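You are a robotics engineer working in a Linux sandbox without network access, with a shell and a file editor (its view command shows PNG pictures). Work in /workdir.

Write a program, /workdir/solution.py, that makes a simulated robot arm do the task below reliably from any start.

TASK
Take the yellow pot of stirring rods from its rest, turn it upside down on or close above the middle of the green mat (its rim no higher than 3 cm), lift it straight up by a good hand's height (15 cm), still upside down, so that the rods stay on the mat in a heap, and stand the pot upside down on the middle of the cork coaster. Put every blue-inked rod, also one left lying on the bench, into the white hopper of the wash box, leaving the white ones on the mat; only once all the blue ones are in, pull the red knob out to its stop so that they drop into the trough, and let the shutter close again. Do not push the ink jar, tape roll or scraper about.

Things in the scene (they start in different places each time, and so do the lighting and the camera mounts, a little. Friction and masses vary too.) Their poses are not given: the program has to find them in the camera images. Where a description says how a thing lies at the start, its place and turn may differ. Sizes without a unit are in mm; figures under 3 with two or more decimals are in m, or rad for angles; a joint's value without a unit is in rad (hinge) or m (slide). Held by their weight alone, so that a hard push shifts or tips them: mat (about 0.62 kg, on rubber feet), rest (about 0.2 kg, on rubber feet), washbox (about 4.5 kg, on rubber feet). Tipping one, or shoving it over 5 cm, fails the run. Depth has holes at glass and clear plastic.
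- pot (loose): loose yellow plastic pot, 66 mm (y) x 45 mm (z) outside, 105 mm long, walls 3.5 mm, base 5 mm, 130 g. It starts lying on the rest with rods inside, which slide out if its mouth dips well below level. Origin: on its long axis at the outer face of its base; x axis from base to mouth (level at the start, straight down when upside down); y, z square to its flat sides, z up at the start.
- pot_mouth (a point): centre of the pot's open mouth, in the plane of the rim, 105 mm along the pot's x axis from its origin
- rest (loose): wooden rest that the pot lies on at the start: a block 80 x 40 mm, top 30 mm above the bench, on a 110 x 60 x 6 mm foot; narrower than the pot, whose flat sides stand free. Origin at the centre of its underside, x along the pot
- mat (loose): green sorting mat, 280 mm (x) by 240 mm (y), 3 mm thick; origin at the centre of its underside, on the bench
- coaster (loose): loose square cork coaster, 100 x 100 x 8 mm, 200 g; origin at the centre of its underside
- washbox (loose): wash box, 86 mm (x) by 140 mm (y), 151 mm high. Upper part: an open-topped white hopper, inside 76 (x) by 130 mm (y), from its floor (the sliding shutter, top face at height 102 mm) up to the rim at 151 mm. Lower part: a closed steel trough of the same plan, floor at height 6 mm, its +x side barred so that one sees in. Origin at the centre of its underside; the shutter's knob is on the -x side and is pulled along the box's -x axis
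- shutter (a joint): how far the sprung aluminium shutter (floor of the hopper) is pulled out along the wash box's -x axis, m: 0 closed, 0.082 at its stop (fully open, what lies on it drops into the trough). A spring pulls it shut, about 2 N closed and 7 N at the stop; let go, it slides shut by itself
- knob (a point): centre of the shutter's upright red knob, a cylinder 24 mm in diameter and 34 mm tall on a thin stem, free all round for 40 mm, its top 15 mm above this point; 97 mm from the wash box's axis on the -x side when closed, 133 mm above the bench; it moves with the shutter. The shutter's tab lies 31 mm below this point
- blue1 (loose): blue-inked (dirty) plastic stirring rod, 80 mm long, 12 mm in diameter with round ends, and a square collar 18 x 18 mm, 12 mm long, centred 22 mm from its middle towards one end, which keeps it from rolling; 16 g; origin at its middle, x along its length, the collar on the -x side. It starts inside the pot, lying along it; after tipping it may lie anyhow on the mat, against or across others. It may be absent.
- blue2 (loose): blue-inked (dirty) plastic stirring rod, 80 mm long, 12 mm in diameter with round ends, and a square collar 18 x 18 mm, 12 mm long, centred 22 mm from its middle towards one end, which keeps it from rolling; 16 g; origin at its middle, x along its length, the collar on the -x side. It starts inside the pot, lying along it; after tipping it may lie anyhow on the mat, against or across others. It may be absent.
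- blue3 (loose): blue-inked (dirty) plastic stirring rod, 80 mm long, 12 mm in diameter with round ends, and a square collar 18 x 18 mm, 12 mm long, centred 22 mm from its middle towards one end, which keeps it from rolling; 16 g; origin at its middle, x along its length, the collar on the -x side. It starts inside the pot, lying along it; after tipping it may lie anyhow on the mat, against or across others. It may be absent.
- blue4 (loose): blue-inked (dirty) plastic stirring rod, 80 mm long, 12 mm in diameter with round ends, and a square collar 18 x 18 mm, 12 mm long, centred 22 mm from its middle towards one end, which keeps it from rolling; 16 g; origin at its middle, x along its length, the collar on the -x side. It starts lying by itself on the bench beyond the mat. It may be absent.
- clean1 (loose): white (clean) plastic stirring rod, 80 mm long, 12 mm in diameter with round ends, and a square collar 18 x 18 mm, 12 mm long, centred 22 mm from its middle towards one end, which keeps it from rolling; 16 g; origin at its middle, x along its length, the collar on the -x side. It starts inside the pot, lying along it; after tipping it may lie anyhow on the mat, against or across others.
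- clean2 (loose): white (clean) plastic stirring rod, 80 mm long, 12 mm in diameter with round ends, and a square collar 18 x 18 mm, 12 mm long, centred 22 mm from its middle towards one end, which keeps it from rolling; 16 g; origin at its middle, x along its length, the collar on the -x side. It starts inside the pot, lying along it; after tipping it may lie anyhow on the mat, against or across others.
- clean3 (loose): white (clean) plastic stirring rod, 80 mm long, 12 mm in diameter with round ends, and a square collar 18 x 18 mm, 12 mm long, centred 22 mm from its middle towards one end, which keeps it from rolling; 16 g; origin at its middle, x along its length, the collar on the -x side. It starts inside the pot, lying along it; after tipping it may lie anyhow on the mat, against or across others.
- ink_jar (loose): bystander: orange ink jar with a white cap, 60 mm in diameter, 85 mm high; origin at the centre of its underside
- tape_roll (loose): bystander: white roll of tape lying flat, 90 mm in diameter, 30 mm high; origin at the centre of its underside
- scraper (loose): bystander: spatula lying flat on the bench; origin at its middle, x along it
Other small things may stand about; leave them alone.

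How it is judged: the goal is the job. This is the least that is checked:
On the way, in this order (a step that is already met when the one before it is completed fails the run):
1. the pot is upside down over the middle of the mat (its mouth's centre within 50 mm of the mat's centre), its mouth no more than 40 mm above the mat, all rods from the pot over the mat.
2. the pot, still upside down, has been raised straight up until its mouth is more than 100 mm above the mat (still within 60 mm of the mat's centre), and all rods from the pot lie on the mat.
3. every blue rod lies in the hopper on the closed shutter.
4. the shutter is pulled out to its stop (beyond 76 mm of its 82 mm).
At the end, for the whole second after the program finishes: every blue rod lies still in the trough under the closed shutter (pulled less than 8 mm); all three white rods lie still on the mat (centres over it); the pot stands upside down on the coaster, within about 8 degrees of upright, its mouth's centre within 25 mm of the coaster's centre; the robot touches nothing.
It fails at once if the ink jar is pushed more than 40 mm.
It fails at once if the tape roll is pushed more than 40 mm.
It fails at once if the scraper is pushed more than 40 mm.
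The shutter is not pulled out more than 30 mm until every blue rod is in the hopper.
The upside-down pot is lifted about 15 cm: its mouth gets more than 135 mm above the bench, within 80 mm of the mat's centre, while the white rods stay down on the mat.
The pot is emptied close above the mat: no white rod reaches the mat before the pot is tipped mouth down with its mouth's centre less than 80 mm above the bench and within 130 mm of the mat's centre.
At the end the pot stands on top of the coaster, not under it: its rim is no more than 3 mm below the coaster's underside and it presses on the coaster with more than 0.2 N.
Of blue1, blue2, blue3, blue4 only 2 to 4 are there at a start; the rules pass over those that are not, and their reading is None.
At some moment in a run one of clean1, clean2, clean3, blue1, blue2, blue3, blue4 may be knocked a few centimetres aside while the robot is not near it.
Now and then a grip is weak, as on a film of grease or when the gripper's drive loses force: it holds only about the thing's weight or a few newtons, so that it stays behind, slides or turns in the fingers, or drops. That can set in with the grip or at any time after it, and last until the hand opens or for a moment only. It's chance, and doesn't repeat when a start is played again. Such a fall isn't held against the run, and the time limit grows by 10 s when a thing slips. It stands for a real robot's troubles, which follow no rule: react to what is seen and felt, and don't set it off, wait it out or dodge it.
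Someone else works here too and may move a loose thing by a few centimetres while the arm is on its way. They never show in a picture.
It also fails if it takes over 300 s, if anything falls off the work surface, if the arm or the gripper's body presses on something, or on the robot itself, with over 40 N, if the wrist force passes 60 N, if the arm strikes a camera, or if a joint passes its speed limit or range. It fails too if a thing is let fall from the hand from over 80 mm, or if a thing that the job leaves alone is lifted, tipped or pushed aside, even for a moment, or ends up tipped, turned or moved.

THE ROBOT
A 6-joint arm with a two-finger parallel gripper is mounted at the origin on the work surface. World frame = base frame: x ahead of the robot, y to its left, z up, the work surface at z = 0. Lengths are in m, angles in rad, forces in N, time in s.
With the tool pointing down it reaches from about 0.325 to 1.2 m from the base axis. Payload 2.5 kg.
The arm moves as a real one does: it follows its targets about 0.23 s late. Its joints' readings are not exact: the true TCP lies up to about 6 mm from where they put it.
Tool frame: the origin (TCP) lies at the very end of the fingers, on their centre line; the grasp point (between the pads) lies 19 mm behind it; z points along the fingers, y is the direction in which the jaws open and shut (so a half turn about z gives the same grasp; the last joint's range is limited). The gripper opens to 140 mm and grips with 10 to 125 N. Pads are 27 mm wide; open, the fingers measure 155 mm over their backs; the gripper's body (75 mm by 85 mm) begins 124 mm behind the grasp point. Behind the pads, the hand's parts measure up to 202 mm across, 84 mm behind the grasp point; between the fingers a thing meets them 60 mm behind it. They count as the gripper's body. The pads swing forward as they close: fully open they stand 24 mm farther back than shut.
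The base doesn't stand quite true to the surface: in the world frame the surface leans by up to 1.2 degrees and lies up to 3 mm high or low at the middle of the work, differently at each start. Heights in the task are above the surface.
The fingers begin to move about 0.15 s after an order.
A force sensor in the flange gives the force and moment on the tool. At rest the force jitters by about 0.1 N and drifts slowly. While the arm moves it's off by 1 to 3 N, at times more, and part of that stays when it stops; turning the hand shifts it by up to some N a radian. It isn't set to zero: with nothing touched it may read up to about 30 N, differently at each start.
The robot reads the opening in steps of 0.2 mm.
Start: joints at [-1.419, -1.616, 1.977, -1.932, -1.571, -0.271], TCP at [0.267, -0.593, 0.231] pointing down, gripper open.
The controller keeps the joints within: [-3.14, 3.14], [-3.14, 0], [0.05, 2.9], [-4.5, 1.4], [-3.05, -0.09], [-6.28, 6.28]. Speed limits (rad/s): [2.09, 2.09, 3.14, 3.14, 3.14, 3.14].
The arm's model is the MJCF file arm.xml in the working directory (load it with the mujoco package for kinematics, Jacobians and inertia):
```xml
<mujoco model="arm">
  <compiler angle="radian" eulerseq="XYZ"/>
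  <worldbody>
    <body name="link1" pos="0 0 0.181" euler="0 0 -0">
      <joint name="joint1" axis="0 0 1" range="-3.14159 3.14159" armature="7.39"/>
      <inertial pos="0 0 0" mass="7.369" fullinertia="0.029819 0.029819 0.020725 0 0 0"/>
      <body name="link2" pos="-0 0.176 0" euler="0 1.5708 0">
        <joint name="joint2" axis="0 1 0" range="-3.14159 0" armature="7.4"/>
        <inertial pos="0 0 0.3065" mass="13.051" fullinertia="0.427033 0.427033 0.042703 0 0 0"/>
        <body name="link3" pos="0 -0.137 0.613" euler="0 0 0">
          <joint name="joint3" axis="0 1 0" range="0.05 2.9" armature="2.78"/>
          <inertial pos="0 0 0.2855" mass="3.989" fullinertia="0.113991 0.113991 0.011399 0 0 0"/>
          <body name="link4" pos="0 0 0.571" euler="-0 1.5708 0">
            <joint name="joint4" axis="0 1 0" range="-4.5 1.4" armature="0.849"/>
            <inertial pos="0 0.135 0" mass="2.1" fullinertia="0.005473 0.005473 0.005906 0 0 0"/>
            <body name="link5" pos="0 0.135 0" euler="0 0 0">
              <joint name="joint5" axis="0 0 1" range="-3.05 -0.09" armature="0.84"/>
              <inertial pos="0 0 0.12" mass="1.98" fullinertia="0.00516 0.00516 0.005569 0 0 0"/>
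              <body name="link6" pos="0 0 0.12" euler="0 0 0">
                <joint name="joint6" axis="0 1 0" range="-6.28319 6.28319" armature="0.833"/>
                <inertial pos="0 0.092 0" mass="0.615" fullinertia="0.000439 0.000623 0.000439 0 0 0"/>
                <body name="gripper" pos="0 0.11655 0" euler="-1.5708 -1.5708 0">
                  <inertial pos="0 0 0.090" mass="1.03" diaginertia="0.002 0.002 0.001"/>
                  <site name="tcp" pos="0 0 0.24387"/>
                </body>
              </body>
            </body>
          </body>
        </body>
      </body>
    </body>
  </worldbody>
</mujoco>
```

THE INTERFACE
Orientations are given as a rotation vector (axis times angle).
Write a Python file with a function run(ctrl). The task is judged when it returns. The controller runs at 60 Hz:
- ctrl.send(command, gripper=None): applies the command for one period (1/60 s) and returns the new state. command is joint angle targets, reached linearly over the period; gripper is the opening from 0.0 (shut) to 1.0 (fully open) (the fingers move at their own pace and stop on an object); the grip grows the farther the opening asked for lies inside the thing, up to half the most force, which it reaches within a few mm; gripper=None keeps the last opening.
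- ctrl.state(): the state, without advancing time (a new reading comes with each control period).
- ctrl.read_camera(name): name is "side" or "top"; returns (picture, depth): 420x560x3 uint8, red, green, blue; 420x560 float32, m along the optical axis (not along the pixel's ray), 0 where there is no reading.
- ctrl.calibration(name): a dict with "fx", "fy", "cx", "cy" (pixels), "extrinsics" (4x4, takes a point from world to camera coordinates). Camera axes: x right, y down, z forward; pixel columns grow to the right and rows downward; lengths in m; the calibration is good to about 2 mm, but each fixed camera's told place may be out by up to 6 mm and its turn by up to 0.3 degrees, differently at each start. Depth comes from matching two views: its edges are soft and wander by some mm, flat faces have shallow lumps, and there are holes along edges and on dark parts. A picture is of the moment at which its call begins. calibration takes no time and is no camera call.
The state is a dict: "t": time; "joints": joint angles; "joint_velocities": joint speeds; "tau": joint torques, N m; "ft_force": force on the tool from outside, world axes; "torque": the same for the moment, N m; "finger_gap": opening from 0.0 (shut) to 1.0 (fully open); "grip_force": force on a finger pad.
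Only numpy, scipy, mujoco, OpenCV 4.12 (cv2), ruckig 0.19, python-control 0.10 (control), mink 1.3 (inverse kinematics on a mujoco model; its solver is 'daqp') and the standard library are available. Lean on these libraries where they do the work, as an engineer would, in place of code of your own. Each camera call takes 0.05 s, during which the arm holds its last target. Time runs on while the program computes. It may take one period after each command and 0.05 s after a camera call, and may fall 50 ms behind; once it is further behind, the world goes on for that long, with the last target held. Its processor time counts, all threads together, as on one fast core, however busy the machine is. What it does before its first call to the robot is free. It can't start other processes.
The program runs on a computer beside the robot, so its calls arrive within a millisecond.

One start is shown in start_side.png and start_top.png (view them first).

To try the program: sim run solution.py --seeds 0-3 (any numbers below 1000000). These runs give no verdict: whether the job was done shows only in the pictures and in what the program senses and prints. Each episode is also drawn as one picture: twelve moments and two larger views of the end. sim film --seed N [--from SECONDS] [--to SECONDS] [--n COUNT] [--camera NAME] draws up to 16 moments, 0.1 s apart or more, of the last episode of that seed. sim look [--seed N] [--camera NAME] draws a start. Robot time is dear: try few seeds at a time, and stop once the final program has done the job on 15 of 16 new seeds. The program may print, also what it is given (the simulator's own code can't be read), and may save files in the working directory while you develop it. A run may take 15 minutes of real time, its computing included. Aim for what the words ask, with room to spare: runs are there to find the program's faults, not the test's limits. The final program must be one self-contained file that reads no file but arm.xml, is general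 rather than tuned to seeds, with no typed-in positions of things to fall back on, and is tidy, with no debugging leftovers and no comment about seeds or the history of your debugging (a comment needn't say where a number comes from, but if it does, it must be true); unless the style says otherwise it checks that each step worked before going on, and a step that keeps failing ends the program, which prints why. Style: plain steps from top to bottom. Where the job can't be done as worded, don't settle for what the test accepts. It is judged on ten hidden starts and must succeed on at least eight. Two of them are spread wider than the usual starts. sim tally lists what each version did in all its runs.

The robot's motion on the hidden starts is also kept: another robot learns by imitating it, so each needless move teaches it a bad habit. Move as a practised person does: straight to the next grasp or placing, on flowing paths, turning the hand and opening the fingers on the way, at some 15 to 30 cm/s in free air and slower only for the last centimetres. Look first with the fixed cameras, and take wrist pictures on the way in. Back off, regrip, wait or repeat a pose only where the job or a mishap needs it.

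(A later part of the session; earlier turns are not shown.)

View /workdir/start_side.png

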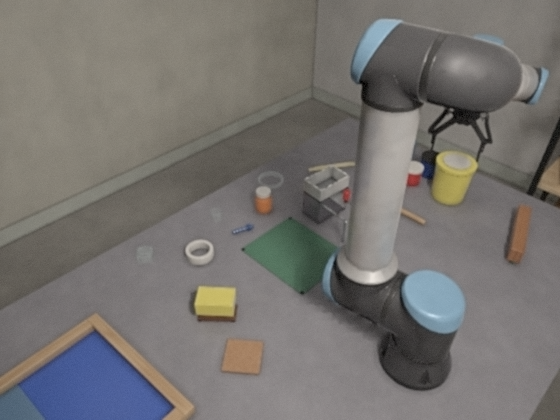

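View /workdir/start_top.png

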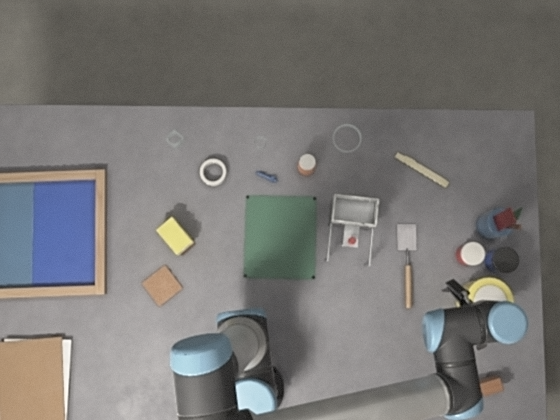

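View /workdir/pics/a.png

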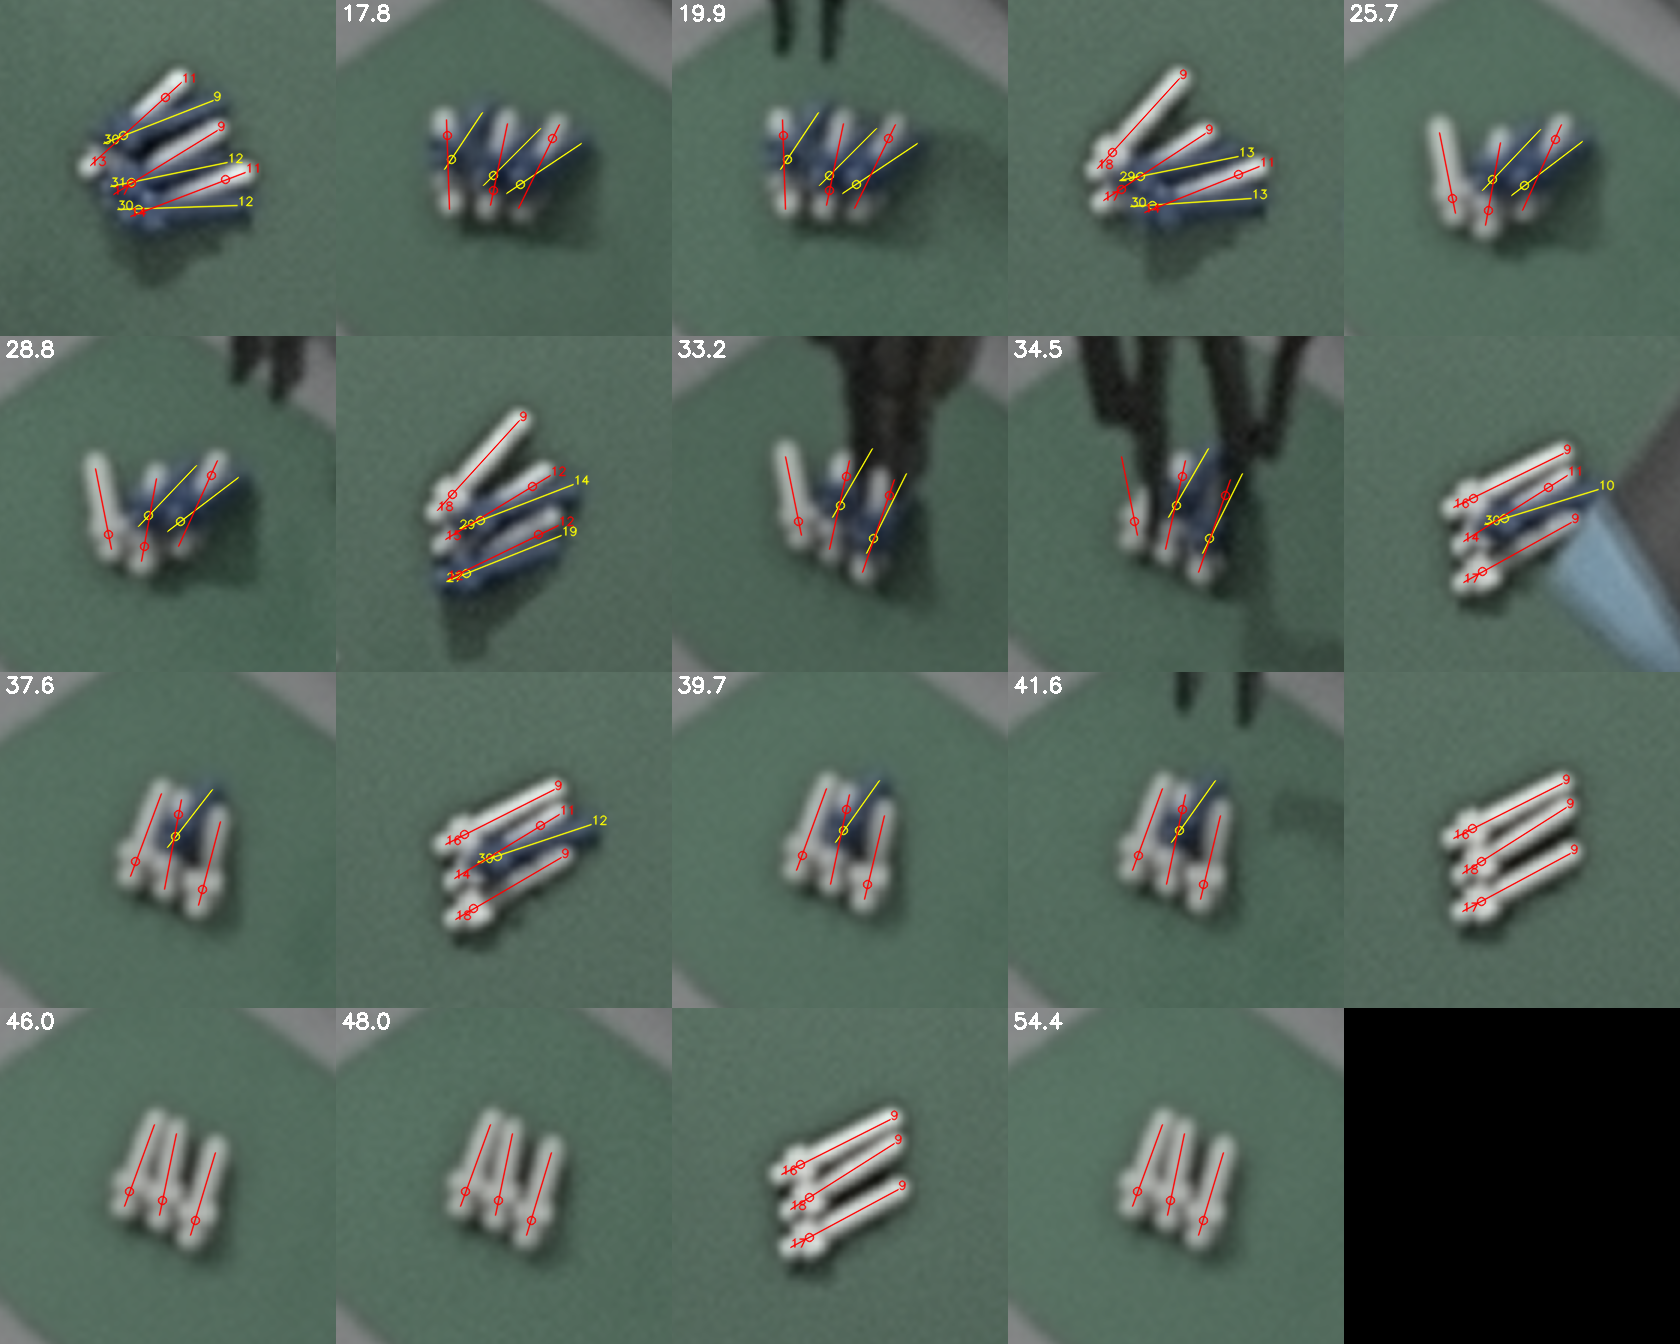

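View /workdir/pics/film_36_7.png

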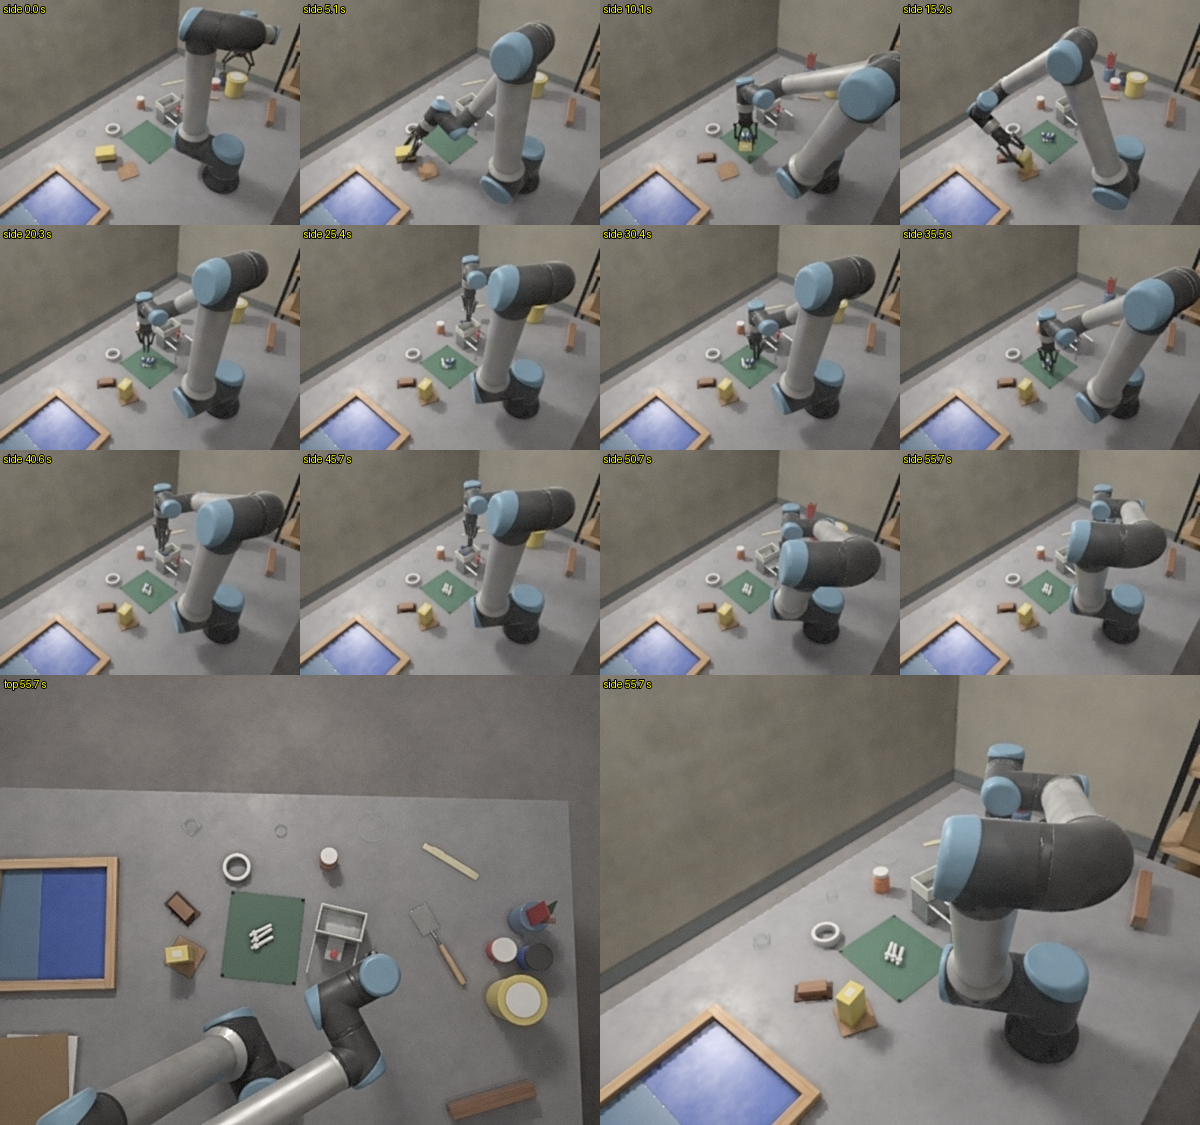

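```bash
cd /workdir; python - <<'E'
from ed import edit
edit('src/f_grasp.py',
('''        room, places = fingers(along, max(height - 0.003, tip), half)
''','''        on_collar = abs(along - COLLAR_AT) < PAD_HALF - 0.002  # its flat sides hold even if the fingers stop short
        room, places = fingers(along, max(height - 0.003, tip) if not on_collar else height + 0.001, half)
'''),
("max(height - 0.003, tip) if not on_collar else height + 0.001","height + 0.001 if on_collar else max(height - 0.003, tip)"),
("places = [half + 0.003] * 2","places = [half + 0.004] * 2"))
edit('src/f_a_rods.py',
("np.maximum(0.012 - apart, 0) / 0.004]\n            return np.concatenate([compare(colour, poses).reshape(len(poses), -1) for compare in comparers] + physics, axis=1)",
 "np.maximum(0.012 - apart, 0) / 0.004]\n            askew = 2.4 * np.sin((poses[:, 3:4] - self.scene.grain) / 2)\n            pictures = [compare(colour, poses).reshape(len(poses), -1) for compare in comparers]\n            return np.concatenate([*pictures, *physics, askew], axis=1)"),
('''    def hidden(self, rod):
        return self.views[0].view.shows(self.views[0].camera.project(rod_balls(rod.pose))).mean() < 0.7
''','''    def seen_from_top(self, rod):
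        """The share of a rod that the robot does not hide from the top camera."""
        return self.views[0].view.shows(self.views[0].camera.project(rod_balls(rod.pose))).mean()
'''),
("elif not self.hidden(rod) or","elif self.seen_from_top(rod) > 0.7 or"))
edit('src/g_job.py',
("FEELING_SPEED = 0.011\n","FEELING_SPEED = 0.012  # contact is stiff: at this speed it peaks at some 30 N before the arm can ease off\n"),
("return not any(finder.hidden(rod) for rod in scene.rods)","return all(finder.seen_from_top(rod) > 0.35 for rod in scene.rods if rod.colour == BLUE)"),
("returns whether the top camera saw all of them","returns whether the top camera saw enough of the blue ones"),
('''    arm.go(raised(land, -0.007 * probe), FEELING_SPEED, overlap=0.12)
''','''    arm.go(raised(land, 0.003 * probe), FEELING_SPEED, overlap=0.12)
    if probe:  # the first time that the fingers go right down, they feel for the true height
        arm.go(raised(land, -0.007), 0.6 * FEELING_SPEED, overlap=0.06)
'''),
('''    narrowest, widest = (0.0085, 0.020) if grasp.width < ROD_HALF else (0.075, 0.083)
    arm.grip(narrowest - 0.0008)
''','''    narrowest, widest = (0.0092, 0.020) if grasp.width < ROD_HALF else (0.076, 0.083)
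    arm.grip(narrowest)  # the pads give by some 2 mm
'''),
("if not narrowest < arm.gap < widest:","if not narrowest + 0.0003 < arm.gap < widest:"),
('''    arm.gap_order = arm.gap - 0.0005  # a light grip lets the rod give way if it touches down early
''',''),
("arm.grip(2 * KNOB_RADIUS - 0.003)","arm.grip(2 * KNOB_RADIUS - 0.002)"),
('''        arm.gap_order = arm.gap - 0.0003  # a light grip lets the knob find its own line between the pads
''',''),
("arm.gap > arm.gap_order + 0.0003","arm.gap > arm.gap_order + 0.0002"),
)
E
sh mk.sh; python -m pyflakes exp.py; time sim run exp.py --seeds 1,2,4 2>&1 | grep -v '^    hold\|^    pot \|^    tipping'
```

```text
exp.py:1867:1: 'os as _os' imported but unused
seed 1: ran (111.43 s, 0.15 s of it while the program computed)
  peaks (forces smoothed over 0.04 s; joint_speed as a share of its limit): {'wrist_N': 37.28, 'joint_speed': 0.62}; upsets: ['blue1 knocked at 44.3 s']
  printed:
    key 20054
    tip 0.037207473196809074 25.221736581094447 [ 0.5797 -0.0721  0.133 ]
    lowered True 0.027461453448649552
    stand 0.03 25.236589152173217
    stood True -0.001652787707677926
    stands Fit(pose=array([ 0.3727,  0.3601,  0.0597,  0.4251, -1.5849]), match=0.9506444255475216, agreement=1064.8314627741347, gain=52.296026036040004) [ 0.0042 -0.0018] 1
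    rods 19.5 
       1 [ 0.5812 -0.0833  0.022   5.9468 -0.2633] 
       1 [ 0.6199  0.1263  0.0091  2.194  -0.0477] 
       1 [ 0.5786 -0.0639  0.0223  5.9751 -0.3283] 
       1 [ 0.5811 -0.1003  0.0249  5.9148 -0.4883] 
       0 [ 0.5737 -0.0463  0.0124  0.5457 -0.0488] 
       0 [ 0.7322  0.1217  0.0176  0.3285 -0.2493] 
       0 [ 0.5917 -0.0842  0.0109  0.0786 -0.0483]
    grasp 19.5 merit 0.005999999999999998 (Rod(colour=1, pose=array([ 0.6199,  0.1263,  0.0091,  2.194 , -0.0477])), array([ 0.6176,  0.1295,  0.0018, -0.9476,  0.    ]), array([ 0.6176,  0.1295,  0.0018, -0.9476,  0.    ]), 0.030000000000000002, 0.012)
    hover 21.5 support 0.49621862 bias [-0.0072  0.0064 -0.0035] [0.0013 0.0011 0.0018]
    touch 0.0003719114246990129 error -0.0021991487151778568 True
    gripped 24.1 0.010151999999999998 23.2882958650589
    box [-0.0308  0.043   0.025 ] 0.32 0.4
    rods 26.9 
       1 [ 0.5767 -0.0811  0.0249  5.9095 -0.2801] 
       1 [ 0.5794 -0.0641  0.0225  5.9624 -0.3274] 
       1 [ 0.5803 -0.098   0.0257  5.965  -0.4988] 
       0 [ 0.5746 -0.0474  0.0117  0.6218 -0.0143] 
       0 [ 0.7322  0.1213  0.0166  0.3089 -0.2561] 
       0 [ 0.5917 -0.0842  0.0109  0.0786 -0.0483]
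    grasp 27.6 merit 0.0009418445346896021 (Rod(colour=1, pose=array([ 0.5803, -0.098 ,  0.0257,  5.965 , -0.4988])), array([ 0.5489, -0.0909,  0.0367, -0.3182,  0.    ]), array([ 0.5489, -0.0909,  0.0367, -0.3182,  0.    ]), 0.032, 0.02)
    hover 29.6 support 0.4138961 bias [-0.0061  0.0066 -0.0057] [0.0011 0.0011 0.0008]
    touch 0.004401008445406106 error -0.03822371312703539 False
    gripped 31.9 0.009212 0.027514955236256355
    the fingers did not close on one rod; looking again
    rods 34.1 
       1 [ 0.5805 -0.0672  0.0184  5.965  -0.2824] 
       1 [ 0.5829 -0.0946  0.0194  5.7923 -0.316 ] 
       0 [ 0.5743 -0.0466  0.0122  0.5712 -0.0685] 
       0 [ 0.732   0.1212  0.0168  0.309  -0.285 ] 
       0 [ 0.593  -0.0873  0.0112  0.1652 -0.0247] 
       1 [ 0.5904 -0.1125  0.0186  0.2058  0.1151] 
       1 [ 0.5779 -0.0506  0.0242  0.2789 -0.4696]
    grasp 34.2 merit 0.0034563727285916532 (Rod(colour=1, pose=array([ 0.5779, -0.0506,  0.0242,  0.2789, -0.4696])), array([ 0.5468, -0.0585,  0.0341,  0.2789,  0.    ]), array([ 0.5468, -0.0585,  0.0341,  0.2789,  0.    ]), 0.032, 0.02)
    hover 35.4 support 0.5864969 bias [-0.0063  0.0074 -0.0062] [0.0011 0.0012 0.0011]
    touch 0.006583598993582324 error -0.03774962848749898 False
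    gripped 36.9 0.009212 0.04192486319880118
    the fingers did not close on one rod; looking again
    rods 38.7 
       1 [ 0.5799 -0.0621  0.0187  5.8121 -0.2914] 
       1 [ 0.5819 -0.0935  0.0193  5.7397 -0.3072] 
       0 [ 0.5738 -0.0458  0.0127  0.599  -0.0668] 
       0 [ 0.732   0.1212  0.0168  0.309  -0.285 ] 
       0 [ 0.594  -0.0883  0.0114  0.1625 -0.0172] 
       1 [ 0.5904 -0.1123  0.0178  0.2001  0.1701]
    rods 39.2 
       1 [ 0.5799 -0.0621  0.0187  5.8121 -0.2914] 
       1 [ 0.5819 -0.0935  0.0193  5.7397 -0.3072] 
       0 [ 0.5738 -0.0457  0.0127  0.5988 -0.069 ] 
       0 [ 0.732   0.1212  0.0168  0.309  -0.285 ] 
       0 [ 0.594  -0.0883  0.0114  0.1625 -0.0172] 
       1 [ 0.5906 -0.1122  0.0177  0.2039  0.1762]
    grasp 39.2 merit 0.003159999999999998 (Rod(colour=1, pose=array([ 0.5906, -0.1122,  0.0177,  0.2039,  0.1762])), array([ 0.622 , -0.1063,  0.0172,  0.2039,  0.    ]), array([ 0.622 , -0.1063,  0.0172,  0.2039,  0.    ]), 0.020999999999999998, 0.012)
    hover 40.7 support 0.3527198 bias [-0.0058  0.0076 -0.006 ] [0.0012 0.0012 0.0012]
    gripped 43.0 0.009212 0.0
    the fingers did not close on one rod; looking again
    rods 45.2 
       1 [ 0.5759 -0.0618  0.0204  5.7302 -0.305 ] 
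       1 [ 0.5816 -0.0921  0.0225  5.7714 -0.258 ] 
       0 [ 0.5739 -0.0448  0.013   0.5541 -0.0765] 
       0 [ 0.7321  0.1213  0.0167  0.3085 -0.2803] 
       0 [ 0.5931 -0.0869  0.0112  0.1215 -0.0288] 
       1 [ 0.5843 -0.105   0.0108  0.364  -0.0605] 
       1 [ 0.577  -0.0497  0.0307  6.434  -0.5974]
    grasp 45.2 merit 0.005280000000000001 (Rod(colour=1, pose=array([ 0.577 , -0.0497,  0.0307,  6.434 , -0.5974])), array([ 0.5571, -0.0522,  0.0379,  0.1508,  0.    ]), array([ 0.5571, -0.0522,  0.0379,  0.1508,  0.    ]), 0.035, 0.02)
    hover 46.3 support 0.21121687 bias [-0.0055  0.0072 -0.0056] [0.0012 0.0013 0.0013]
    touch 0.0033573974411610294 error -0.03857665447012665 False
    gripped 48.0 0.009212 0.003018543438031429
    the fingers did not close on one rod; looking again
    rods 49.9 
       1 [ 0.5786 -0.0601  0.0199  5.6596 -0.2814] 
       1 [ 0.5837 -0.0912  0.0238  5.8126 -0.1921] 
       0 [ 0.5732 -0.0457  0.0131  0.5707 -0.0875] 
       0 [ 0.7321  0.1213  0.0167  0.3085 -0.2803] 
       0 [ 0.5931 -0.0869  0.0112  0.1215 -0.0288] 
       1 [ 0.5858 -0.106   0.011   0.3344 -0.0589] 
       1 [ 0.5791 -0.0481  0.0294  6.3934 -0.5879]
    grasp 49.9 merit 0.0030600000000000007 (Rod(colour=1, pose=array([ 0.5791, -0.0481,  0.0294,  6.3934, -0.5879])), array([ 0.5354, -0.053 ,  0.0457,  0.1102,  0.    ]), array([ 0.5354, -0.053 ,  0.0457,  0.1102,  0.    ]), 0.038000000000000006, 0.02)
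    hover 51.0 support 0.9021823 bias [-0.0055  0.0087 -0.0066] [0.0013 0.0013 0.0014]
    gripped 52.0 0.009212 0.0
    the fingers did not close on one rod; looking again
    rods 53.7 
       1 [ 0.5838 -0.0896  0.0249  5.8559 -0.2055] 
       0 [ 0.5731 -0.046   0.0132  0.5557 -0.1301] 
       0 [ 0.7321  0.1213  0.0167  0.3085 -0.2803] 
       0 [ 0.5934 -0.0873  0.0112  0.0989 -0.0252] 
       1 [ 0.5844 -0.1072  0.0114  0.2942 -0.0755] 
       1 [ 0.5814 -0.0472  0.0211  6.3167 -0.3289]
    rods 54.2 
       1 [ 0.5838 -0.0895  0.0248  5.8539 -0.2029] 
       0 [ 0.573  -0.046   0.0132  0.5493 -0.123 ] 
       0 [ 0.7321  0.1213  0.0167  0.3085 -0.2803] 
       0 [ 0.5934 -0.0873  0.0112  0.0989 -0.0252] 
       1 [ 0.5844 -0.1072  0.0114  0.2942 -0.0755] 
       1 [ 0.5815 -0.0472  0.0208  6.3105 -0.3214]
    grasp 54.2 merit 0.002520000000000001 (Rod(colour=1, pose=array([ 0.5838, -0.0895,  0.0248,  5.8539, -0.2029])), array([ 0.5722, -0.0859,  0.0208, -0.4293,  0.    ]), array([ 0.5722, -0.0859,  0.0208, -0.4293,  0.    ]), 0.029, 0.02)
    hover 55.5 support 0.94277275 bias [-0.0055  0.0084 -0.0063] [0.0013 0.0014 0.0015]
    touch 0.014348934645066924 error -0.03205247753693864 False
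    the fingers met something above the rod; looking again
    rods 59.2 
       0 [ 0.5735 -0.0464  0.0132  0.5928 -0.0878] 
       0 [ 0.7321  0.1213  0.0167  0.3085 -0.2803] 
       0 [ 0.5927 -0.0874  0.0107  0.0086 -0.0551] 
       1 [ 0.5847 -0.1069  0.0132  0.2415 -0.0499] 
       1 [ 0.584  -0.0467  0.0206  6.2883 -0.3375] 
       1 [ 0.595  -0.0813  0.0188  0.2854 -0.2901]
    grasp 59.2 merit 0.00204 (Rod(colour=1, pose=array([ 0.584 , -0.0467,  0.0206,  6.2883, -0.3375])), array([ 0.556 , -0.0459,  0.024 ,  0.0052,  0.    ]), array([ 0.556 , -0.0459,  0.024 ,  0.0052,  0.    ]), 0.036000000000000004, 0.02)
    hover 60.4 support 0.56933534 bias [-0.0061  0.009  -0.0071] [0.0013 0.0013 0.0016]
    gripped 61.7 0.014287999999999999 60.50730965289404
    box [-0.0306  0.0425  0.025 ] 0.35 0.4
    rods 63.8 
       0 [ 0.5739 -0.0448  0.0133  0.5563 -0.0994] 
       0 [ 0.7321  0.1213  0.0167  0.3085 -0.2803] 
       0 [ 0.5906 -0.0814  0.0107 -0.1589 -0.0502] 
       1 [ 0.5838 -0.1068  0.0151  0.2248 -0.0581] 
       1 [ 0.5916 -0.0814  0.0216  0.2593 -0.3372]
    grasp 64.5 merit 0.0027648241346971436 (Rod(colour=1, pose=array([ 0.5838, -0.1068,  0.0151,  0.2248, -0.0581])), array([ 0.5413, -0.1181,  0.0107,  0.2248,  0.    ]), array([ 0.5413, -0.1181,  0.0107,  0.2248,  0.    ]), 0.035, 0.02)
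    hover 66.7 support 0.62348986 bias [-0.0058  0.009  -0.0069] [0.0014 0.0014 0.0017]
    gripped 68.0 0.009399999999999999 5.951400562771596
    the fingers did not close on one rod; looking again
    rods 70.5 
       0 [ 0.5738 -0.0448  0.0134  0.5551 -0.1056] 
       0 [ 0.7321  0.1213  0.0167  0.3085 -0.2803] 
       0 [ 0.591  -0.081   0.0105 -0.1619 -0.0565] 
       1 [ 0.5844 -0.1069  0.0157  0.2253 -0.0503] 
       1 [ 0.5909 -0.0815  0.0222  0.2624 -0.391 ]
    grasp 70.5 merit 0.0021600000000000005 (Rod(colour=1, pose=array([ 0.5909, -0.0815,  0.0222,  0.2624, -0.391 ])), array([ 0.5676, -0.0872,  0.0257,  0.2624,  0.    ]), array([ 0.5676, -0.0872,  0.0257,  0.2624,  0.    ]), 0.035, 0.02)
    hover 72.3 support 0.6631748 bias [-0.0054  0.0091 -0.0068] [0.0014 0.0015 0.0017]
    gripped 73.7 0.013911999999999999 62.2581105561585
    it slid out of the fingers; looking again
    rods 76.2 
       0 [ 0.5738 -0.0448  0.0133  0.5536 -0.1022] 
       0 [ 0.7321  0.1213  0.0167  0.3085 -0.2803] 
       0 [ 0.5916 -0.0807  0.0107 -0.1932 -0.0549] 
       1 [ 0.5849 -0.1071  0.0147  0.22   -0.0608] 
       1 [ 0.5893 -0.0807  0.021   0.2639 -0.3189]
    grasp 76.3 merit 0.0005200000000000001 (Rod(colour=1, pose=array([ 0.5893, -0.0807,  0.021 ,  0.2639, -0.3189])), array([ 0.6434, -0.0661,  0.0048,  0.2639,  0.    ]), array([ 0.6202, -0.0724,  0.0048,  0.2639,  0.    ]), 0.02, 0.012)
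    hover 78.0 support 0.51996684 bias [-0.0053  0.009  -0.0066] [0.0015 0.0016 0.0018]
    touch 0.006172865756417427 error -0.007447329998618952 False
    gripped 81.0 0.009776 13.141427328810096
    box [-0.0047  0.0005 -0.0675] 0.58 0.58
    rods 82.8 
       0 [ 0.5739 -0.0441  0.0135  0.5317 -0.1093] 
       0 [ 0.7321  0.1213  0.0167  0.3085 -0.2803] 
       0 [ 0.5641 -0.0728  0.0138  0.2465 -0.1214] 
       1 [ 0.588  -0.1096  0.0152  0.2068 -0.1459]
    grasp 83.5 merit 0.005999999999999998 (Rod(colour=1, pose=array([ 0.588 , -0.1096,  0.0152,  0.2068, -0.1459])), array([ 0.5919, -0.1088,  0.0048,  0.2068,  0.    ]), array([ 0.5919, -0.1088,  0.0048,  0.2068,  0.    ]), 0.030000000000000002, 0.012)
    hover 85.5 support 1.1700317 bias [-0.0051  0.0089 -0.0063] [0.0015 0.0016 0.0019]
    touch 0.010075860984453684 error -0.011903098274932529 False
    the fingers met something above the rod; looking again
    rods 88.4 
       0 [ 0.5742 -0.0441  0.013   0.5333 -0.0754] 
       0 [ 0.7321  0.1213  0.0167  0.3085 -0.2803] 
       0 [ 0.5642 -0.0727  0.0138  0.2477 -0.1038] 
       1 [ 0.5876 -0.1105  0.0142  0.2101 -0.1403]
    grasp 88.4 merit 0.005640000000000001 (Rod(colour=1, pose=array([ 0.5876, -0.1105,  0.0142,  0.2101, -0.1403])), array([ 0.5798, -0.1122,  0.0089,  0.2101,  0.    ]), array([ 0.5798, -0.1122,  0.0089,  0.2101,  0.    ]), 0.038000000000000006, 0.02)
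    hover 89.7 support 1.0205562 bias [-0.005   0.0088 -0.0062] [0.0015 0.0017 0.0019]
    touch 0.006046987988404352 error -0.012549886357819926 False
    gripped 91.2 0.01222 61.07550365530187
    box [-0.001   0.0005 -0.0175] 0.47 0.47
    rods 93.3 
       0 [ 0.5741 -0.044   0.0134  0.5341 -0.0999] 
       0 [ 0.7321  0.1213  0.0167  0.3085 -0.2803] 
       0 [ 0.5639 -0.0728  0.013   0.2458 -0.0896]
    grasp 94.0 merit 0.005280000000000001 (Rod(colour=0, pose=array([ 0.7321,  0.1213,  0.0167,  0.3085, -0.2803])), array([0.713 , 0.1152, 0.016 , 0.3085, 0.    ]), array([0.713 , 0.1152, 0.016 , 0.3085, 0.    ]), 0.038000000000000006, 0.02)
    hover 96.5 support 0.48189545 bias [-0.0051  0.0073 -0.0064] [0.0016 0.0015 0.0019]
    gripped 97.8 0.010716 37.61453885526862
    a white rod may be in the fingers; laying it on the mat
    rods 102.6 
       0 [ 0.575  -0.0461  0.026   3.4797 -0.296 ] 
       0 [ 0.5609 -0.0685  0.0265  3.616  -0.3972] 
       0 [ 0.632  -0.0961  0.0236  1.1286 -0.0366]
    4 blue rods put into the hopper, 3 white ones seen on the mat
    box [-0.002  -0.0005 -0.0425] 0.8 0.8
    knob 105.4 0.022747999999999997 19.648195803165436 [4.0724 1.0071 3.9261] [-0.0045  0.0073 -0.0065  0.      0.    ]
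    pulled True 0.080958830749661 0.022747999999999997 19.80345904827118
    hopper 0 -0.00038766918520681537 [-0.0005  0.      0.    ]
    done
seed 2: ran (56.29 s, 0.16 s of it while the program computed)
  peaks (forces smoothed over 0.04 s; joint_speed as a share of its limit): {'wrist_N': 20.98, 'joint_speed': 0.69}; upsets: ['mat was moved 19 mm at 7.2 s']
  printed:
    key 14462
    tip 0.03849124604622542 23.750847466722178 [ 0.4551 -0.1069  3.0175]
    lowered False 0.02269548690415992
    stand 0.03 23.750847466722178
    stood True -0.0006022889941607809
    stands Fit(pose=array([ 0.3593,  0.3179,  0.0606,  0.4253, -1.5816]), match=0.9435563092705851, agreement=958.8299775348614, gain=125.5983121472636) [ 0.0071 -0.0005] 1
    rods 19.4 
       1 [ 0.5268 -0.1046  0.0117  0.3843 -0.045 ] 
       1 [ 0.5063 -0.0773  0.0198  0.1929 -0.1808] 
       1 [ 0.6849 -0.0299  0.0078  1.7931 -0.0547] 
       1 [ 0.5359 -0.1496  0.011   0.2147 -0.0589] 
       0 [ 0.5044 -0.1302  0.011   0.0245 -0.0589] 
       0 [ 0.4866 -0.0814  0.0126  0.5287 -0.1094] 
       0 [ 0.4911 -0.1028  0.011   0.4712 -0.0589]
    grasp 19.4 merit 0.005999999999999998 (Rod(colour=1, pose=array([ 0.6849, -0.0299,  0.0078,  1.7931, -0.0547])), array([ 0.684 , -0.026 ,  0.0018,  1.7931,  0.    ]), array([ 0.684 , -0.026 ,  0.0018,  1.7931,  0.    ]), 0.030000000000000002, 0.012)
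    hover 21.7 support 0.7520173 bias [0.006  0.0065 0.0001] [0.0025 0.0023 0.0032]
    touch 0.0021732907319323303 error -0.004000528022411174 True
    gripped 24.2 0.010151999999999998 23.229328393936157
    box [-0.0264  0.044   0.09  ] 0.2 0.21
    rods 26.8 
       1 [ 0.5267 -0.1042  0.0124  0.3655 -0.0489] 
       1 [ 0.5054 -0.0776  0.0205  0.1861 -0.184 ] 
       1 [ 0.5359 -0.1496  0.011   0.2147 -0.0589] 
       0 [ 0.5049 -0.1304  0.012   0.0241 -0.0935] 
       0 [ 0.4868 -0.08    0.0126  0.5079 -0.1104] 
       0 [ 0.4958 -0.1011  0.011   0.4861 -0.0589]
    grasp 27.5 merit 0.004739999999999987 (Rod(colour=1, pose=array([ 0.5359, -0.1496,  0.011 ,  0.2147, -0.0589])), array([ 0.571 , -0.1419,  0.0048,  0.2147,  0.    ]), array([ 0.571 , -0.1419,  0.0048,  0.2147,  0.    ]), 0.030000000000000002, 0.012)
    hover 29.7 support 0.94729966 bias [ 0.009   0.0047 -0.0039] [0.0013 0.0013 0.0008]
    gripped 31.2 0.009963999999999999 20.18222786486149
    box [-0.0005 -0.0005 -0.0175] 0.29 0.29
    rods 33.4 
       1 [ 0.5269 -0.104   0.0114  0.3651 -0.0512] 
       1 [ 0.5053 -0.0776  0.0207  0.1809 -0.1813] 
       0 [ 0.5049 -0.1306  0.0123  0.0193 -0.1025] 
       0 [ 0.4868 -0.0802  0.0125  0.516  -0.1081] 
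< truncated lines 227-228 >
...])), array([ 0.4934, -0.0792,  0.0165,  0.1809,  0.    ]), array([ 0.4934, -0.0792,  0.0165,  0.1809,  0.    ]), 0.028999999999999998, 0.02)
    hover 35.9 support 1.1062198 bias [ 0.0096  0.0051 -0.0039] [0.0012 0.0013 0.0011]
    gripped 38.7 0.014664 62.30731857387582
    box [0.001  0.     0.0075] 0.35 0.35
    rods 40.7 
       1 [ 0.5275 -0.1042  0.0135  0.3736 -0.0974] 
       0 [ 0.5048 -0.1305  0.0125  0.0141 -0.1018] 
       0 [ 0.4865 -0.0797  0.012   0.5628 -0.0873] 
       0 [ 0.4955 -0.101   0.0116  0.4748 -0.0741]
    grasp 41.3 merit 0.005159999999999998 (Rod(colour=1, pose=array([ 0.5275, -0.1042,  0.0135,  0.3736, -0.0974])), array([ 0.5575, -0.093 ,  0.0048,  0.3736,  0.    ]), array([ 0.5575, -0.093 ,  0.0048,  0.3736,  0.    ]), 0.029, 0.012)
    hover 43.3 support 1.04672 bias [ 0.0091  0.005  -0.0041] [0.0013 0.0013 0.0012]
    gripped 44.8 0.009963999999999999 21.325673069804907
    box [ 0.     -0.001  -0.0175] 0.35 0.35
    rods 46.8 
       0 [ 0.5051 -0.1305  0.0112  0.0259 -0.0687] 
       0 [ 0.4859 -0.079   0.0123  0.6008 -0.0983] 
       0 [ 0.4927 -0.0951  0.0121  0.7122 -0.0946]
    4 blue rods put into the hopper, 3 white ones seen on the mat
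    box [0.0005 0.     0.0075] 0.83 0.83
    knob 50.1 0.022747999999999997 20.04079431295395 [1.333  0.4803 1.5174] [ 0.0091  0.005  -0.0041  0.      0.    ]
    pulled True 0.08287514048192522 0.022747999999999997 20.226889550685883
    hopper 0 0.00025058528456696483 [-0.0005  0.      0.    ]
    done
seed 4: ran (137.97 s, 0.16 s of it while the program computed)
  peaks (forces smoothed over 0.04 s; joint_speed as a share of its limit): {'wrist_N': 24.74, 'joint_speed': 0.69}
  printed:
    key 11845
    tip 0.015744729820413833 -68.67896767929332 [ 0.4126 -0.0726  3.0108]
    lowered True 0.03344068454870939
    stand 0.02476401224401701 6.303904385159772
    stood True -0.0019961374724432324
    stands Fit(pose=array([ 0.4232,  0.2814,  0.0594,  0.1021, -1.5881]), match=0.9280646022748961, agreement=1075.3127369764368, gain=53.5647561069282) [ 0.0038 -0.001 ] 1
    rods 19.0 
       1 [ 0.4187 -0.0851  0.0262  3.9048 -0.1213] 
       1 [ 0.423  -0.0991  0.0155  5.659  -0.1873] 
       1 [ 0.6132 -0.0797  0.008   4.884  -0.0589] 
       1 [ 0.4232 -0.1069  0.0261  3.9747  0.0104] 
       0 [ 0.4432 -0.0783  0.013   5.2035 -0.0785] 
       0 [ 0.4026 -0.0914  0.011   5.0281 -0.0617] 
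       0 [ 0.4231 -0.0841  0.0181  5.0779  0.1078]
    grasp 19.0 merit 0.005999999999999998 (Rod(colour=1, pose=array([ 0.6132, -0.0797,  0.008 ,  4.884 , -0.0589])), array([ 0.6139, -0.0837,  0.0018, -1.3991,  0.    ]), array([ 0.6139, -0.0837,  0.0018, -1.3991,  0.    ]), 0.030000000000000002, 0.012)
    hover 21.3 support 0.5054003 bias [-0.0049  0.0033 -0.0066] [0.0014 0.0012 0.002 ]
    touch -0.0001180372984268931 error -0.0017091999920519508 True
    gripped 24.1 0.010151999999999998 23.429021537303925
    box [ 0.0025 -0.001   0.0175] 0.38 0.38
    rods 26.2 
       1 [ 0.4159 -0.0875  0.0248  3.9637 -0.1527] 
       1 [ 0.423  -0.0991  0.0155  5.659  -0.1873] 
       1 [ 0.4241 -0.1064  0.024   3.9928 -0.0884] 
       0 [ 0.4432 -0.0787  0.0127  5.2022 -0.0822] 
       0 [ 0.4026 -0.0922  0.0108  5.018  -0.0553] 
       0 [ 0.4232 -0.0843  0.0177  5.074   0.088 ]
    grasp 27.0 merit -0.0005600000000000001 (Rod(colour=1, pose=array([ 0.4159, -0.0875,  0.0248,  3.9637, -0.1527])), array([ 0.4553, -0.045 ,  0.022 , -2.3194,  0.    ]), array([ 0.4363, -0.0655,  0.022 , -2.3194,  0.    ]), 0.028, 0.02)
    hover 29.1 support 0.83182603 bias [-0.0037  0.0032 -0.0082] [0.0011 0.0012 0.0008]
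    gripped 31.7 0.009212 0.001464204883632192
    the fingers did not close on one rod; looking again
    rods 33.6 
       1 [ 0.4228 -0.1005  0.0162  5.7042 -0.2123] 
       1 [ 0.4164 -0.1031  0.0227  4.4406 -0.2437] 
       0 [ 0.443  -0.0777  0.0155  5.186  -0.0426] 
       0 [ 0.4104 -0.0868  0.0123  5.0939 -0.0915] 
       1 [ 0.3765 -0.114   0.0118  5.2047 -0.0847] 
       0 [ 0.3895 -0.0936  0.0146  4.9871 -0.0917]
    grasp 33.7 merit 0.0008807191343814626 (Rod(colour=1, pose=array([ 0.4164, -0.1031,  0.0227,  4.4406, -0.2437])), array([ 0.4269, -0.0728,  0.0242, -1.8426,  0.    ]), array([ 0.4269, -0.0728,  0.0242, -1.8426,  0.    ]), 0.028, 0.02)
    hover 35.0 support 0.515895 bias [-0.0042  0.0028 -0.0082] [0.0011 0.0012 0.001 ]
    gripped 37.5 0.009212 0.0
    the fingers did not close on one rod; looking again
    rods 39.6 
       1 [ 0.4228 -0.1005  0.0162  5.7042 -0.2123] 
       1 [ 0.4148 -0.1036  0.0203  4.4726 -0.2439] 
       0 [ 0.443  -0.0777  0.0155  5.186  -0.0426] 
       0 [ 0.4104 -0.0868  0.0123  5.0939 -0.0915] 
       1 [ 0.3765 -0.114   0.0118  5.2047 -0.0847] 
       0 [ 0.3895 -0.0936  0.0147  4.9863 -0.098 ]
    grasp 39.6 merit -0.00072 (Rod(colour=1, pose=array([ 0.3765, -0.114 ,  0.0118,  5.2047, -0.0847])), array([ 0.3453, -0.0558,  0.0069, -1.0784,  0.    ]), array([ 0.3623, -0.0875,  0.0069, -1.0784,  0.    ]), 0.028, 0.02)
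    hover 40.8 support 0.9432911 bias [-0.0023  0.0036 -0.0081] [0.0011 0.0013 0.0012]
    gripped 44.7 0.013723999999999998 62.03343992434327
    box [ 0.0015 -0.0005  0.    ] 0.53 0.53
    rods 47.2 
       1 [ 0.433  -0.1095  0.0153  5.702  -0.1819] 
       1 [ 0.4231 -0.1082  0.0232  4.5818 -0.0363] 
       0 [ 0.4433 -0.0779  0.014   5.1962 -0.0886] 
       0 [ 0.4112 -0.087   0.0119  5.0642 -0.0793] 
       0 [ 0.3985 -0.1111  0.0168  5.0174 -0.1433] 
       1 [ 0.4151 -0.1257  0.0108  5.1295 -0.0551]
    grasp 47.7 merit -0.0011200000000000001 (Rod(colour=1, pose=array([ 0.4231, -0.1082,  0.0232,  4.5818, -0.0363])), array([ 0.4343, -0.0229,  0.0169, -1.7014,  0.    ]), array([ 0.427 , -0.0785,  0.0169, -1.7014,  0.    ]), 0.028, 0.02)
    hover 49.7 support 0.68637514 bias [-0.0028  0.0029 -0.008 ] [0.0011 0.0013 0.0013]
    gripped 52.5 0.009212 0.012007642071694136
    the fingers did not close on one rod; looking again
    rods 54.7 
       0 [ 0.4033 -0.1174  0.0138  5.0716 -0.1133] 
       1 [ 0.4012 -0.1544  0.0145  5.0896 -0.1262] 
       1 [ 0.4428 -0.1314  0.0125  5.6656 -0.075 ] 
       0 [ 0.3749 -0.1255  0.0143  4.6382 -0.0716] 
       0 [ 0.4387 -0.1071  0.0145  5.7467 -0.0691]
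    rods 56.4 
       0 [ 0.4032 -0.1176  0.011   5.0639 -0.0588] 
       1 [ 0.4012 -0.1544  0.011   5.0879 -0.0589] 
       1 [ 0.4427 -0.1313  0.0119  5.6659 -0.0832] 
       0 [ 0.3748 -0.1258  0.012   4.6337 -0.0208] 
       0 [ 0.439  -0.1072  0.011   5.7416 -0.0581]
    grasp 56.5 merit 0.00012137028690536447 (Rod(colour=1, pose=array([ 0.4012, -0.1544,  0.011 ,  5.0879, -0.0589])), array([ 0.4128, -0.1839,  0.0082, -1.1953, -0.25  ]), array([ 0.4128, -0.1839,  0.0082, -1.1953, -0.25  ]), 0.030000000000000002, 0.012)
    hover 59.0 support 0.89968884 bias [-0.002   0.0031 -0.0079] [0.0011 0.0014 0.0015]
    gripped 60.4 0.009776 16.660423963330686
    box [0.0025 0.     0.0075] 0.6 0.6
    rods 62.6 
       0 [ 0.403  -0.1179  0.0142  5.0581 -0.0803] 
       1 [ 0.4433 -0.1314  0.011   5.6886 -0.0589] 
       0 [ 0.3751 -0.1257  0.0143  4.6349 -0.0671] 
       0 [ 0.4389 -0.1071  0.0121  5.7421 -0.0881]
    grasp 63.5 merit -0.009007740153994442 (Rod(colour=1, pose=array([ 0.4433, -0.1314,  0.011 ,  5.6886, -0.0589])), array([ 0.4268, -0.1202,  0.0046, -0.5946,  0.    ]), array([ 0.4268, -0.1202,  0.0046, -0.5946,  0.    ]), 0.022, 0.02)
    hover 65.4 support 1.127836 bias [-0.0015  0.0029 -0.0075] [0.0011 0.0014 0.0016]
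    touch 0.016513565575008844 error -0.0176046259198759 False
    the fingers met something above the rod; looking again
    rods 69.2 
       0 [ 0.4029 -0.1176  0.0142  5.0603 -0.0818] 
       1 [ 0.4433 -0.1314  0.011   5.6886 -0.0589] 
       0 [ 0.3751 -0.1259  0.0149  4.635  -0.0329] 
       0 [ 0.4389 -0.1071  0.0121  5.7421 -0.0881]
    grasp 69.5 merit -0.01108 (Rod(colour=1, pose=array([ 0.4433, -0.1314,  0.011 ,  5.6886, -0.0589])), array([ 0.4168, -0.1135,  0.0046, -0.5946,  0.    ]), array([ 0.4168, -0.1135,  0.0046, -0.5946,  0.    ]), 0.022, 0.02)
    hover 71.1 support 1.1871597 bias [-0.0013  0.0031 -0.0075] [0.0012 0.0015 0.0017]
    touch 0.016479380048285138 error -0.017570440393152194 False
    the fingers met something above the rod; looking again
    rods 75.0 
       0 [ 0.4029 -0.118   0.0145  5.0509 -0.069 ] 
       1 [ 0.4433 -0.1314  0.011   5.6886 -0.0589] 
       0 [ 0.375  -0.1261  0.0132  4.6315 -0.0757] 
       0 [ 0.4397 -0.1076  0.0114  5.743  -0.0618]
    grasp 75.3 merit -0.011300975931366678 (Rod(colour=1, pose=array([ 0.4433, -0.1314,  0.011 ,  5.6886, -0.0589])), array([ 0.4338, -0.1249,  0.0079, -0.5946,  0.25  ]), array([ 0.4338, -0.1249,  0.0079, -0.5946,  0.25  ]), 0.022, 0.02)
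    hover 76.8 support 1.3101833 bias [-0.0008  0.003  -0.0071] [0.0012 0.0015 0.0017]
    touch 0.0127041234241375 error -0.01714861023747079 False
    the fingers met something above the rod; looking again
    rods 81.0 
       0 [ 0.403  -0.1177  0.0143  5.0599 -0.0807] 
       1 [ 0.4433 -0.1314  0.011   5.6886 -0.0589] 
       0 [ 0.3751 -0.1259  0.0148  4.6355 -0.0331] 
       0 [ 0.4403 -0.1075  0.0118  5.73   -0.0765]
    grasp 81.2 merit -0.01294 (Rod(colour=1, pose=array([ 0.4433, -0.1314,  0.011 ,  5.6886, -0.0589])), array([ 0.4069, -0.1068,  0.0046, -0.5946,  0.    ]), array([ 0.4069, -0.1068,  0.0046, -0.5946,  0.    ]), 0.022, 0.02)
    hover 82.9 support 1.2578558 bias [-0.0007  0.0024 -0.0066] [0.0013 0.0016 0.0018]
    touch 0.017482487648471632 error -0.01857354799333869 False
    the fingers met something above the rod; looking again
    rods 86.5 
       0 [ 0.4021 -0.1188  0.0144  5.0043 -0.0739] 
       1 [ 0.4433 -0.1314  0.011   5.6886 -0.0589] 
       0 [ 0.375  -0.1257  0.0144  4.6322 -0.0648] 
       0 [ 0.4416 -0.1083  0.0118  5.7188 -0.0815]
    grasp 86.8 merit -0.014079999999999999 (Rod(colour=1, pose=array([ 0.4433, -0.1314,  0.011 ,  5.6886, -0.0589])), array([ 0.4168, -0.1135,  0.0046, -0.5946,  0.    ]), array([ 0.4168, -0.1135,  0.0046, -0.5946,  0.    ]), 0.022, 0.02)
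    hover 88.2 support 1.1093005 bias [-0.0007  0.0025 -0.0067] [0.0013 0.0016 0.0019]
    touch 0.017293141236682946 error -0.018384201581550002 False
    the fingers met something above the rod; looking again
    rods 91.9 
       0 [ 0.4021 -0.119   0.0147  4.997  -0.0588] 
       1 [ 0.4433 -0.1314  0.011   5.6886 -0.0589] 
       0 [ 0.3749 -0.126   0.0139  4.6283 -0.0647] 
       0 [ 0.4423 -0.1089  0.0112  5.7109 -0.0676]
    grasp 92.2 merit -0.01594 (Rod(colour=1, pose=array([ 0.4433, -0.1314,  0.011 ,  5.6886, -0.0589])), array([ 0.4069, -0.1068,  0.0046, -0.5946,  0.    ]), array([ 0.4069, -0.1068,  0.0046, -0.5946,  0.    ]), 0.022, 0.02)
    hover 93.7 support 1.1480142 bias [-0.0006  0.0023 -0.0065] [0.0013 0.0017 0.0019]
    touch 0.017528529581487994 error -0.01861958992635505 False
    the fingers met something above the rod; looking again
    rods 97.3 
       0 [ 0.4021 -0.1188  0.0143  5.0033 -0.0835] 
       1 [ 0.4433 -0.1314  0.011   5.6886 -0.0589] 
       0 [ 0.3749 -0.1261  0.0141  4.6231 -0.0629] 
       0 [ 0.4436 -0.1099  0.0117  5.7077 -0.0774]
    grasp 97.5 merit -0.016568182047510677 (Rod(colour=1, pose=array([ 0.4433, -0.1314,  0.011 ,  5.6886, -0.0589])), array([ 0.4401, -0.1298,  0.0079, -0.5946,  0.25  ]), array([ 0.4401, -0.1298,  0.0079, -0.5946,  0.25  ]), 0.023, 0.02)
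    hover 99.0 support 1.1844244 bias [-0.0001  0.0024 -0.0062] [0.0014 0.0017 0.002 ]
    touch 0.013273030759310179 error -0.017763431389799793 False
    the fingers met something above the rod; looking again
    rods 103.1 
       0 [ 0.4022 -0.119   0.0141  5.001  -0.075 ] 
       1 [ 0.4433 -0.1314  0.011   5.6886 -0.0589] 
       0 [ 0.3747 -0.1267  0.0149  4.6148 -0.0028] 
       0 [ 0.4442 -0.1095  0.012   5.6878 -0.088 ]
    grasp 103.4 merit -0.016551200189392073 (Rod(colour=1, pose=array([ 0.4433, -0.1314,  0.011 ,  5.6886, -0.0589])), array([ 0.4268, -0.1202,  0.0046, -0.5946,  0.    ]), array([ 0.4268, -0.1202,  0.0046, -0.5946,  0.    ]), 0.022, 0.02)
    hover 105.1 support 1.0687739 bias [-0.0002  0.0026 -0.0065] [0.0014 0.0018 0.0021]
    touch 0.01745616054350347 error -0.018547220888370526 False
    the fingers met something above the rod; looking again
    rods 108.8 
       0 [ 0.4022 -0.119   0.0142  4.9998 -0.0749] 
       1 [ 0.4447 -0.1332  0.0123  5.6493 -0.0785] 
       0 [ 0.3747 -0.1266  0.0148  4.6177 -0.0103] 
       0 [ 0.4448 -0.1103  0.0121  5.6744 -0.086 ]
    grasp 109.1 merit -0.01947763114323879 (Rod(colour=1, pose=array([ 0.4447, -0.1332,  0.0123,  5.6493, -0.0785])), array([ 0.4286, -0.1213,  0.0046, -0.6339,  0.    ]), array([ 0.4286, -0.1213,  0.0046, -0.6339,  0.    ]), 0.022, 0.02)
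    hover 110.7 support 1.1842004 bias [-0.0004  0.0026 -0.0065] [0.0014 0.0018 0.0021]
    touch 0.017484681871175696 error -0.018575742216042752 False
    the fingers met something above the rod; looking again
    rods 114.5 
       0 [ 0.4022 -0.119   0.0142  5.0005 -0.0761] 
       1 [ 0.4452 -0.1339  0.0111  5.6304 -0.0667] 
       0 [ 0.3747 -0.1266  0.0148  4.6177 -0.0103] 
       0 [ 0.4455 -0.111   0.0118  5.6633 -0.0835]
    grasp 114.7 merit -0.01618377741838179 (Rod(colour=1, pose=array([ 0.4452, -0.1339,  0.0111,  5.6304, -0.0667])), array([ 0.4497, -0.1417,  0.0082, -0.6528,  0.25  ]), array([ 0.4497, -0.1417,  0.0082, -0.6528,  0.25  ]), 0.021, 0.012)
    hover 116.6 support 1.196062 bias [-0.0002  0.0024 -0.0063] [0.0015 0.0019 0.0022]
    gripped 119.3 0.010151999999999998 22.890828251838684
    it slid out of the fingers; looking again
    rods 122.1 
       0 [ 0.4022 -0.119   0.0142  5.0005 -0.0761] 
       1 [ 0.4425 -0.1362  0.0123  5.6531 -0.0905] 
       0 [ 0.3747 -0.1267  0.0148  4.6158 -0.0073] 
       0 [ 0.4465 -0.1096  0.0128  5.6964 -0.1041]
    grasp 122.4 merit -0.014003179843202655 (Rod(colour=1, pose=array([ 0.4425, -0.1362,  0.0123,  5.6531, -0.0905])), array([ 0.4396, -0.1341,  0.0079, -0.6301,  0.25  ]), array([ 0.4396, -0.1341,  0.0079, -0.6301,  0.25  ]), 0.022, 0.02)
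    hover 124.4 support 1.1800375 bias [-0.      0.0025 -0.0063] [0.0015 0.0019 0.0023]
    gripped 127.2 0.0141 62.646916871781286
    box [ 0.0015 -0.001   0.    ] 0.54 0.54
    rods 129.3 
       0 [ 0.4011 -0.1194  0.0144  4.9507 -0.0909] 
       0 [ 0.3748 -0.1259  0.0143  4.6242 -0.064 ] 
       0 [ 0.4468 -0.1094  0.0128  5.6753 -0.1145]
    4 blue rods put into the hopper, 3 white ones seen on the mat
    box [ 0.      0.0005 -0.0325] 0.58 0.58
    knob 132.4 0.022747999999999997 20.187200903892517 [3.7326 1.0327 5.6019] [-0.0007  0.0021 -0.0067  0.      0.    ]
    pulled True 0.07588041514577072 0.022747999999999997 20.16979068517685
    hopper 0 -0.0014681163754091398 [-0.0015  0.      0.    ]
    done
seed 1 drawn, picture: /workdir/pics/film_39_1.png
seed 2 drawn, picture: /workdir/pics/film_39_2.png
seed 4 drawn, picture: /workdir/pics/film_39_4.png
3 run

real	3m52.594s
user	0m0.025s
sys	0m0.009s
```

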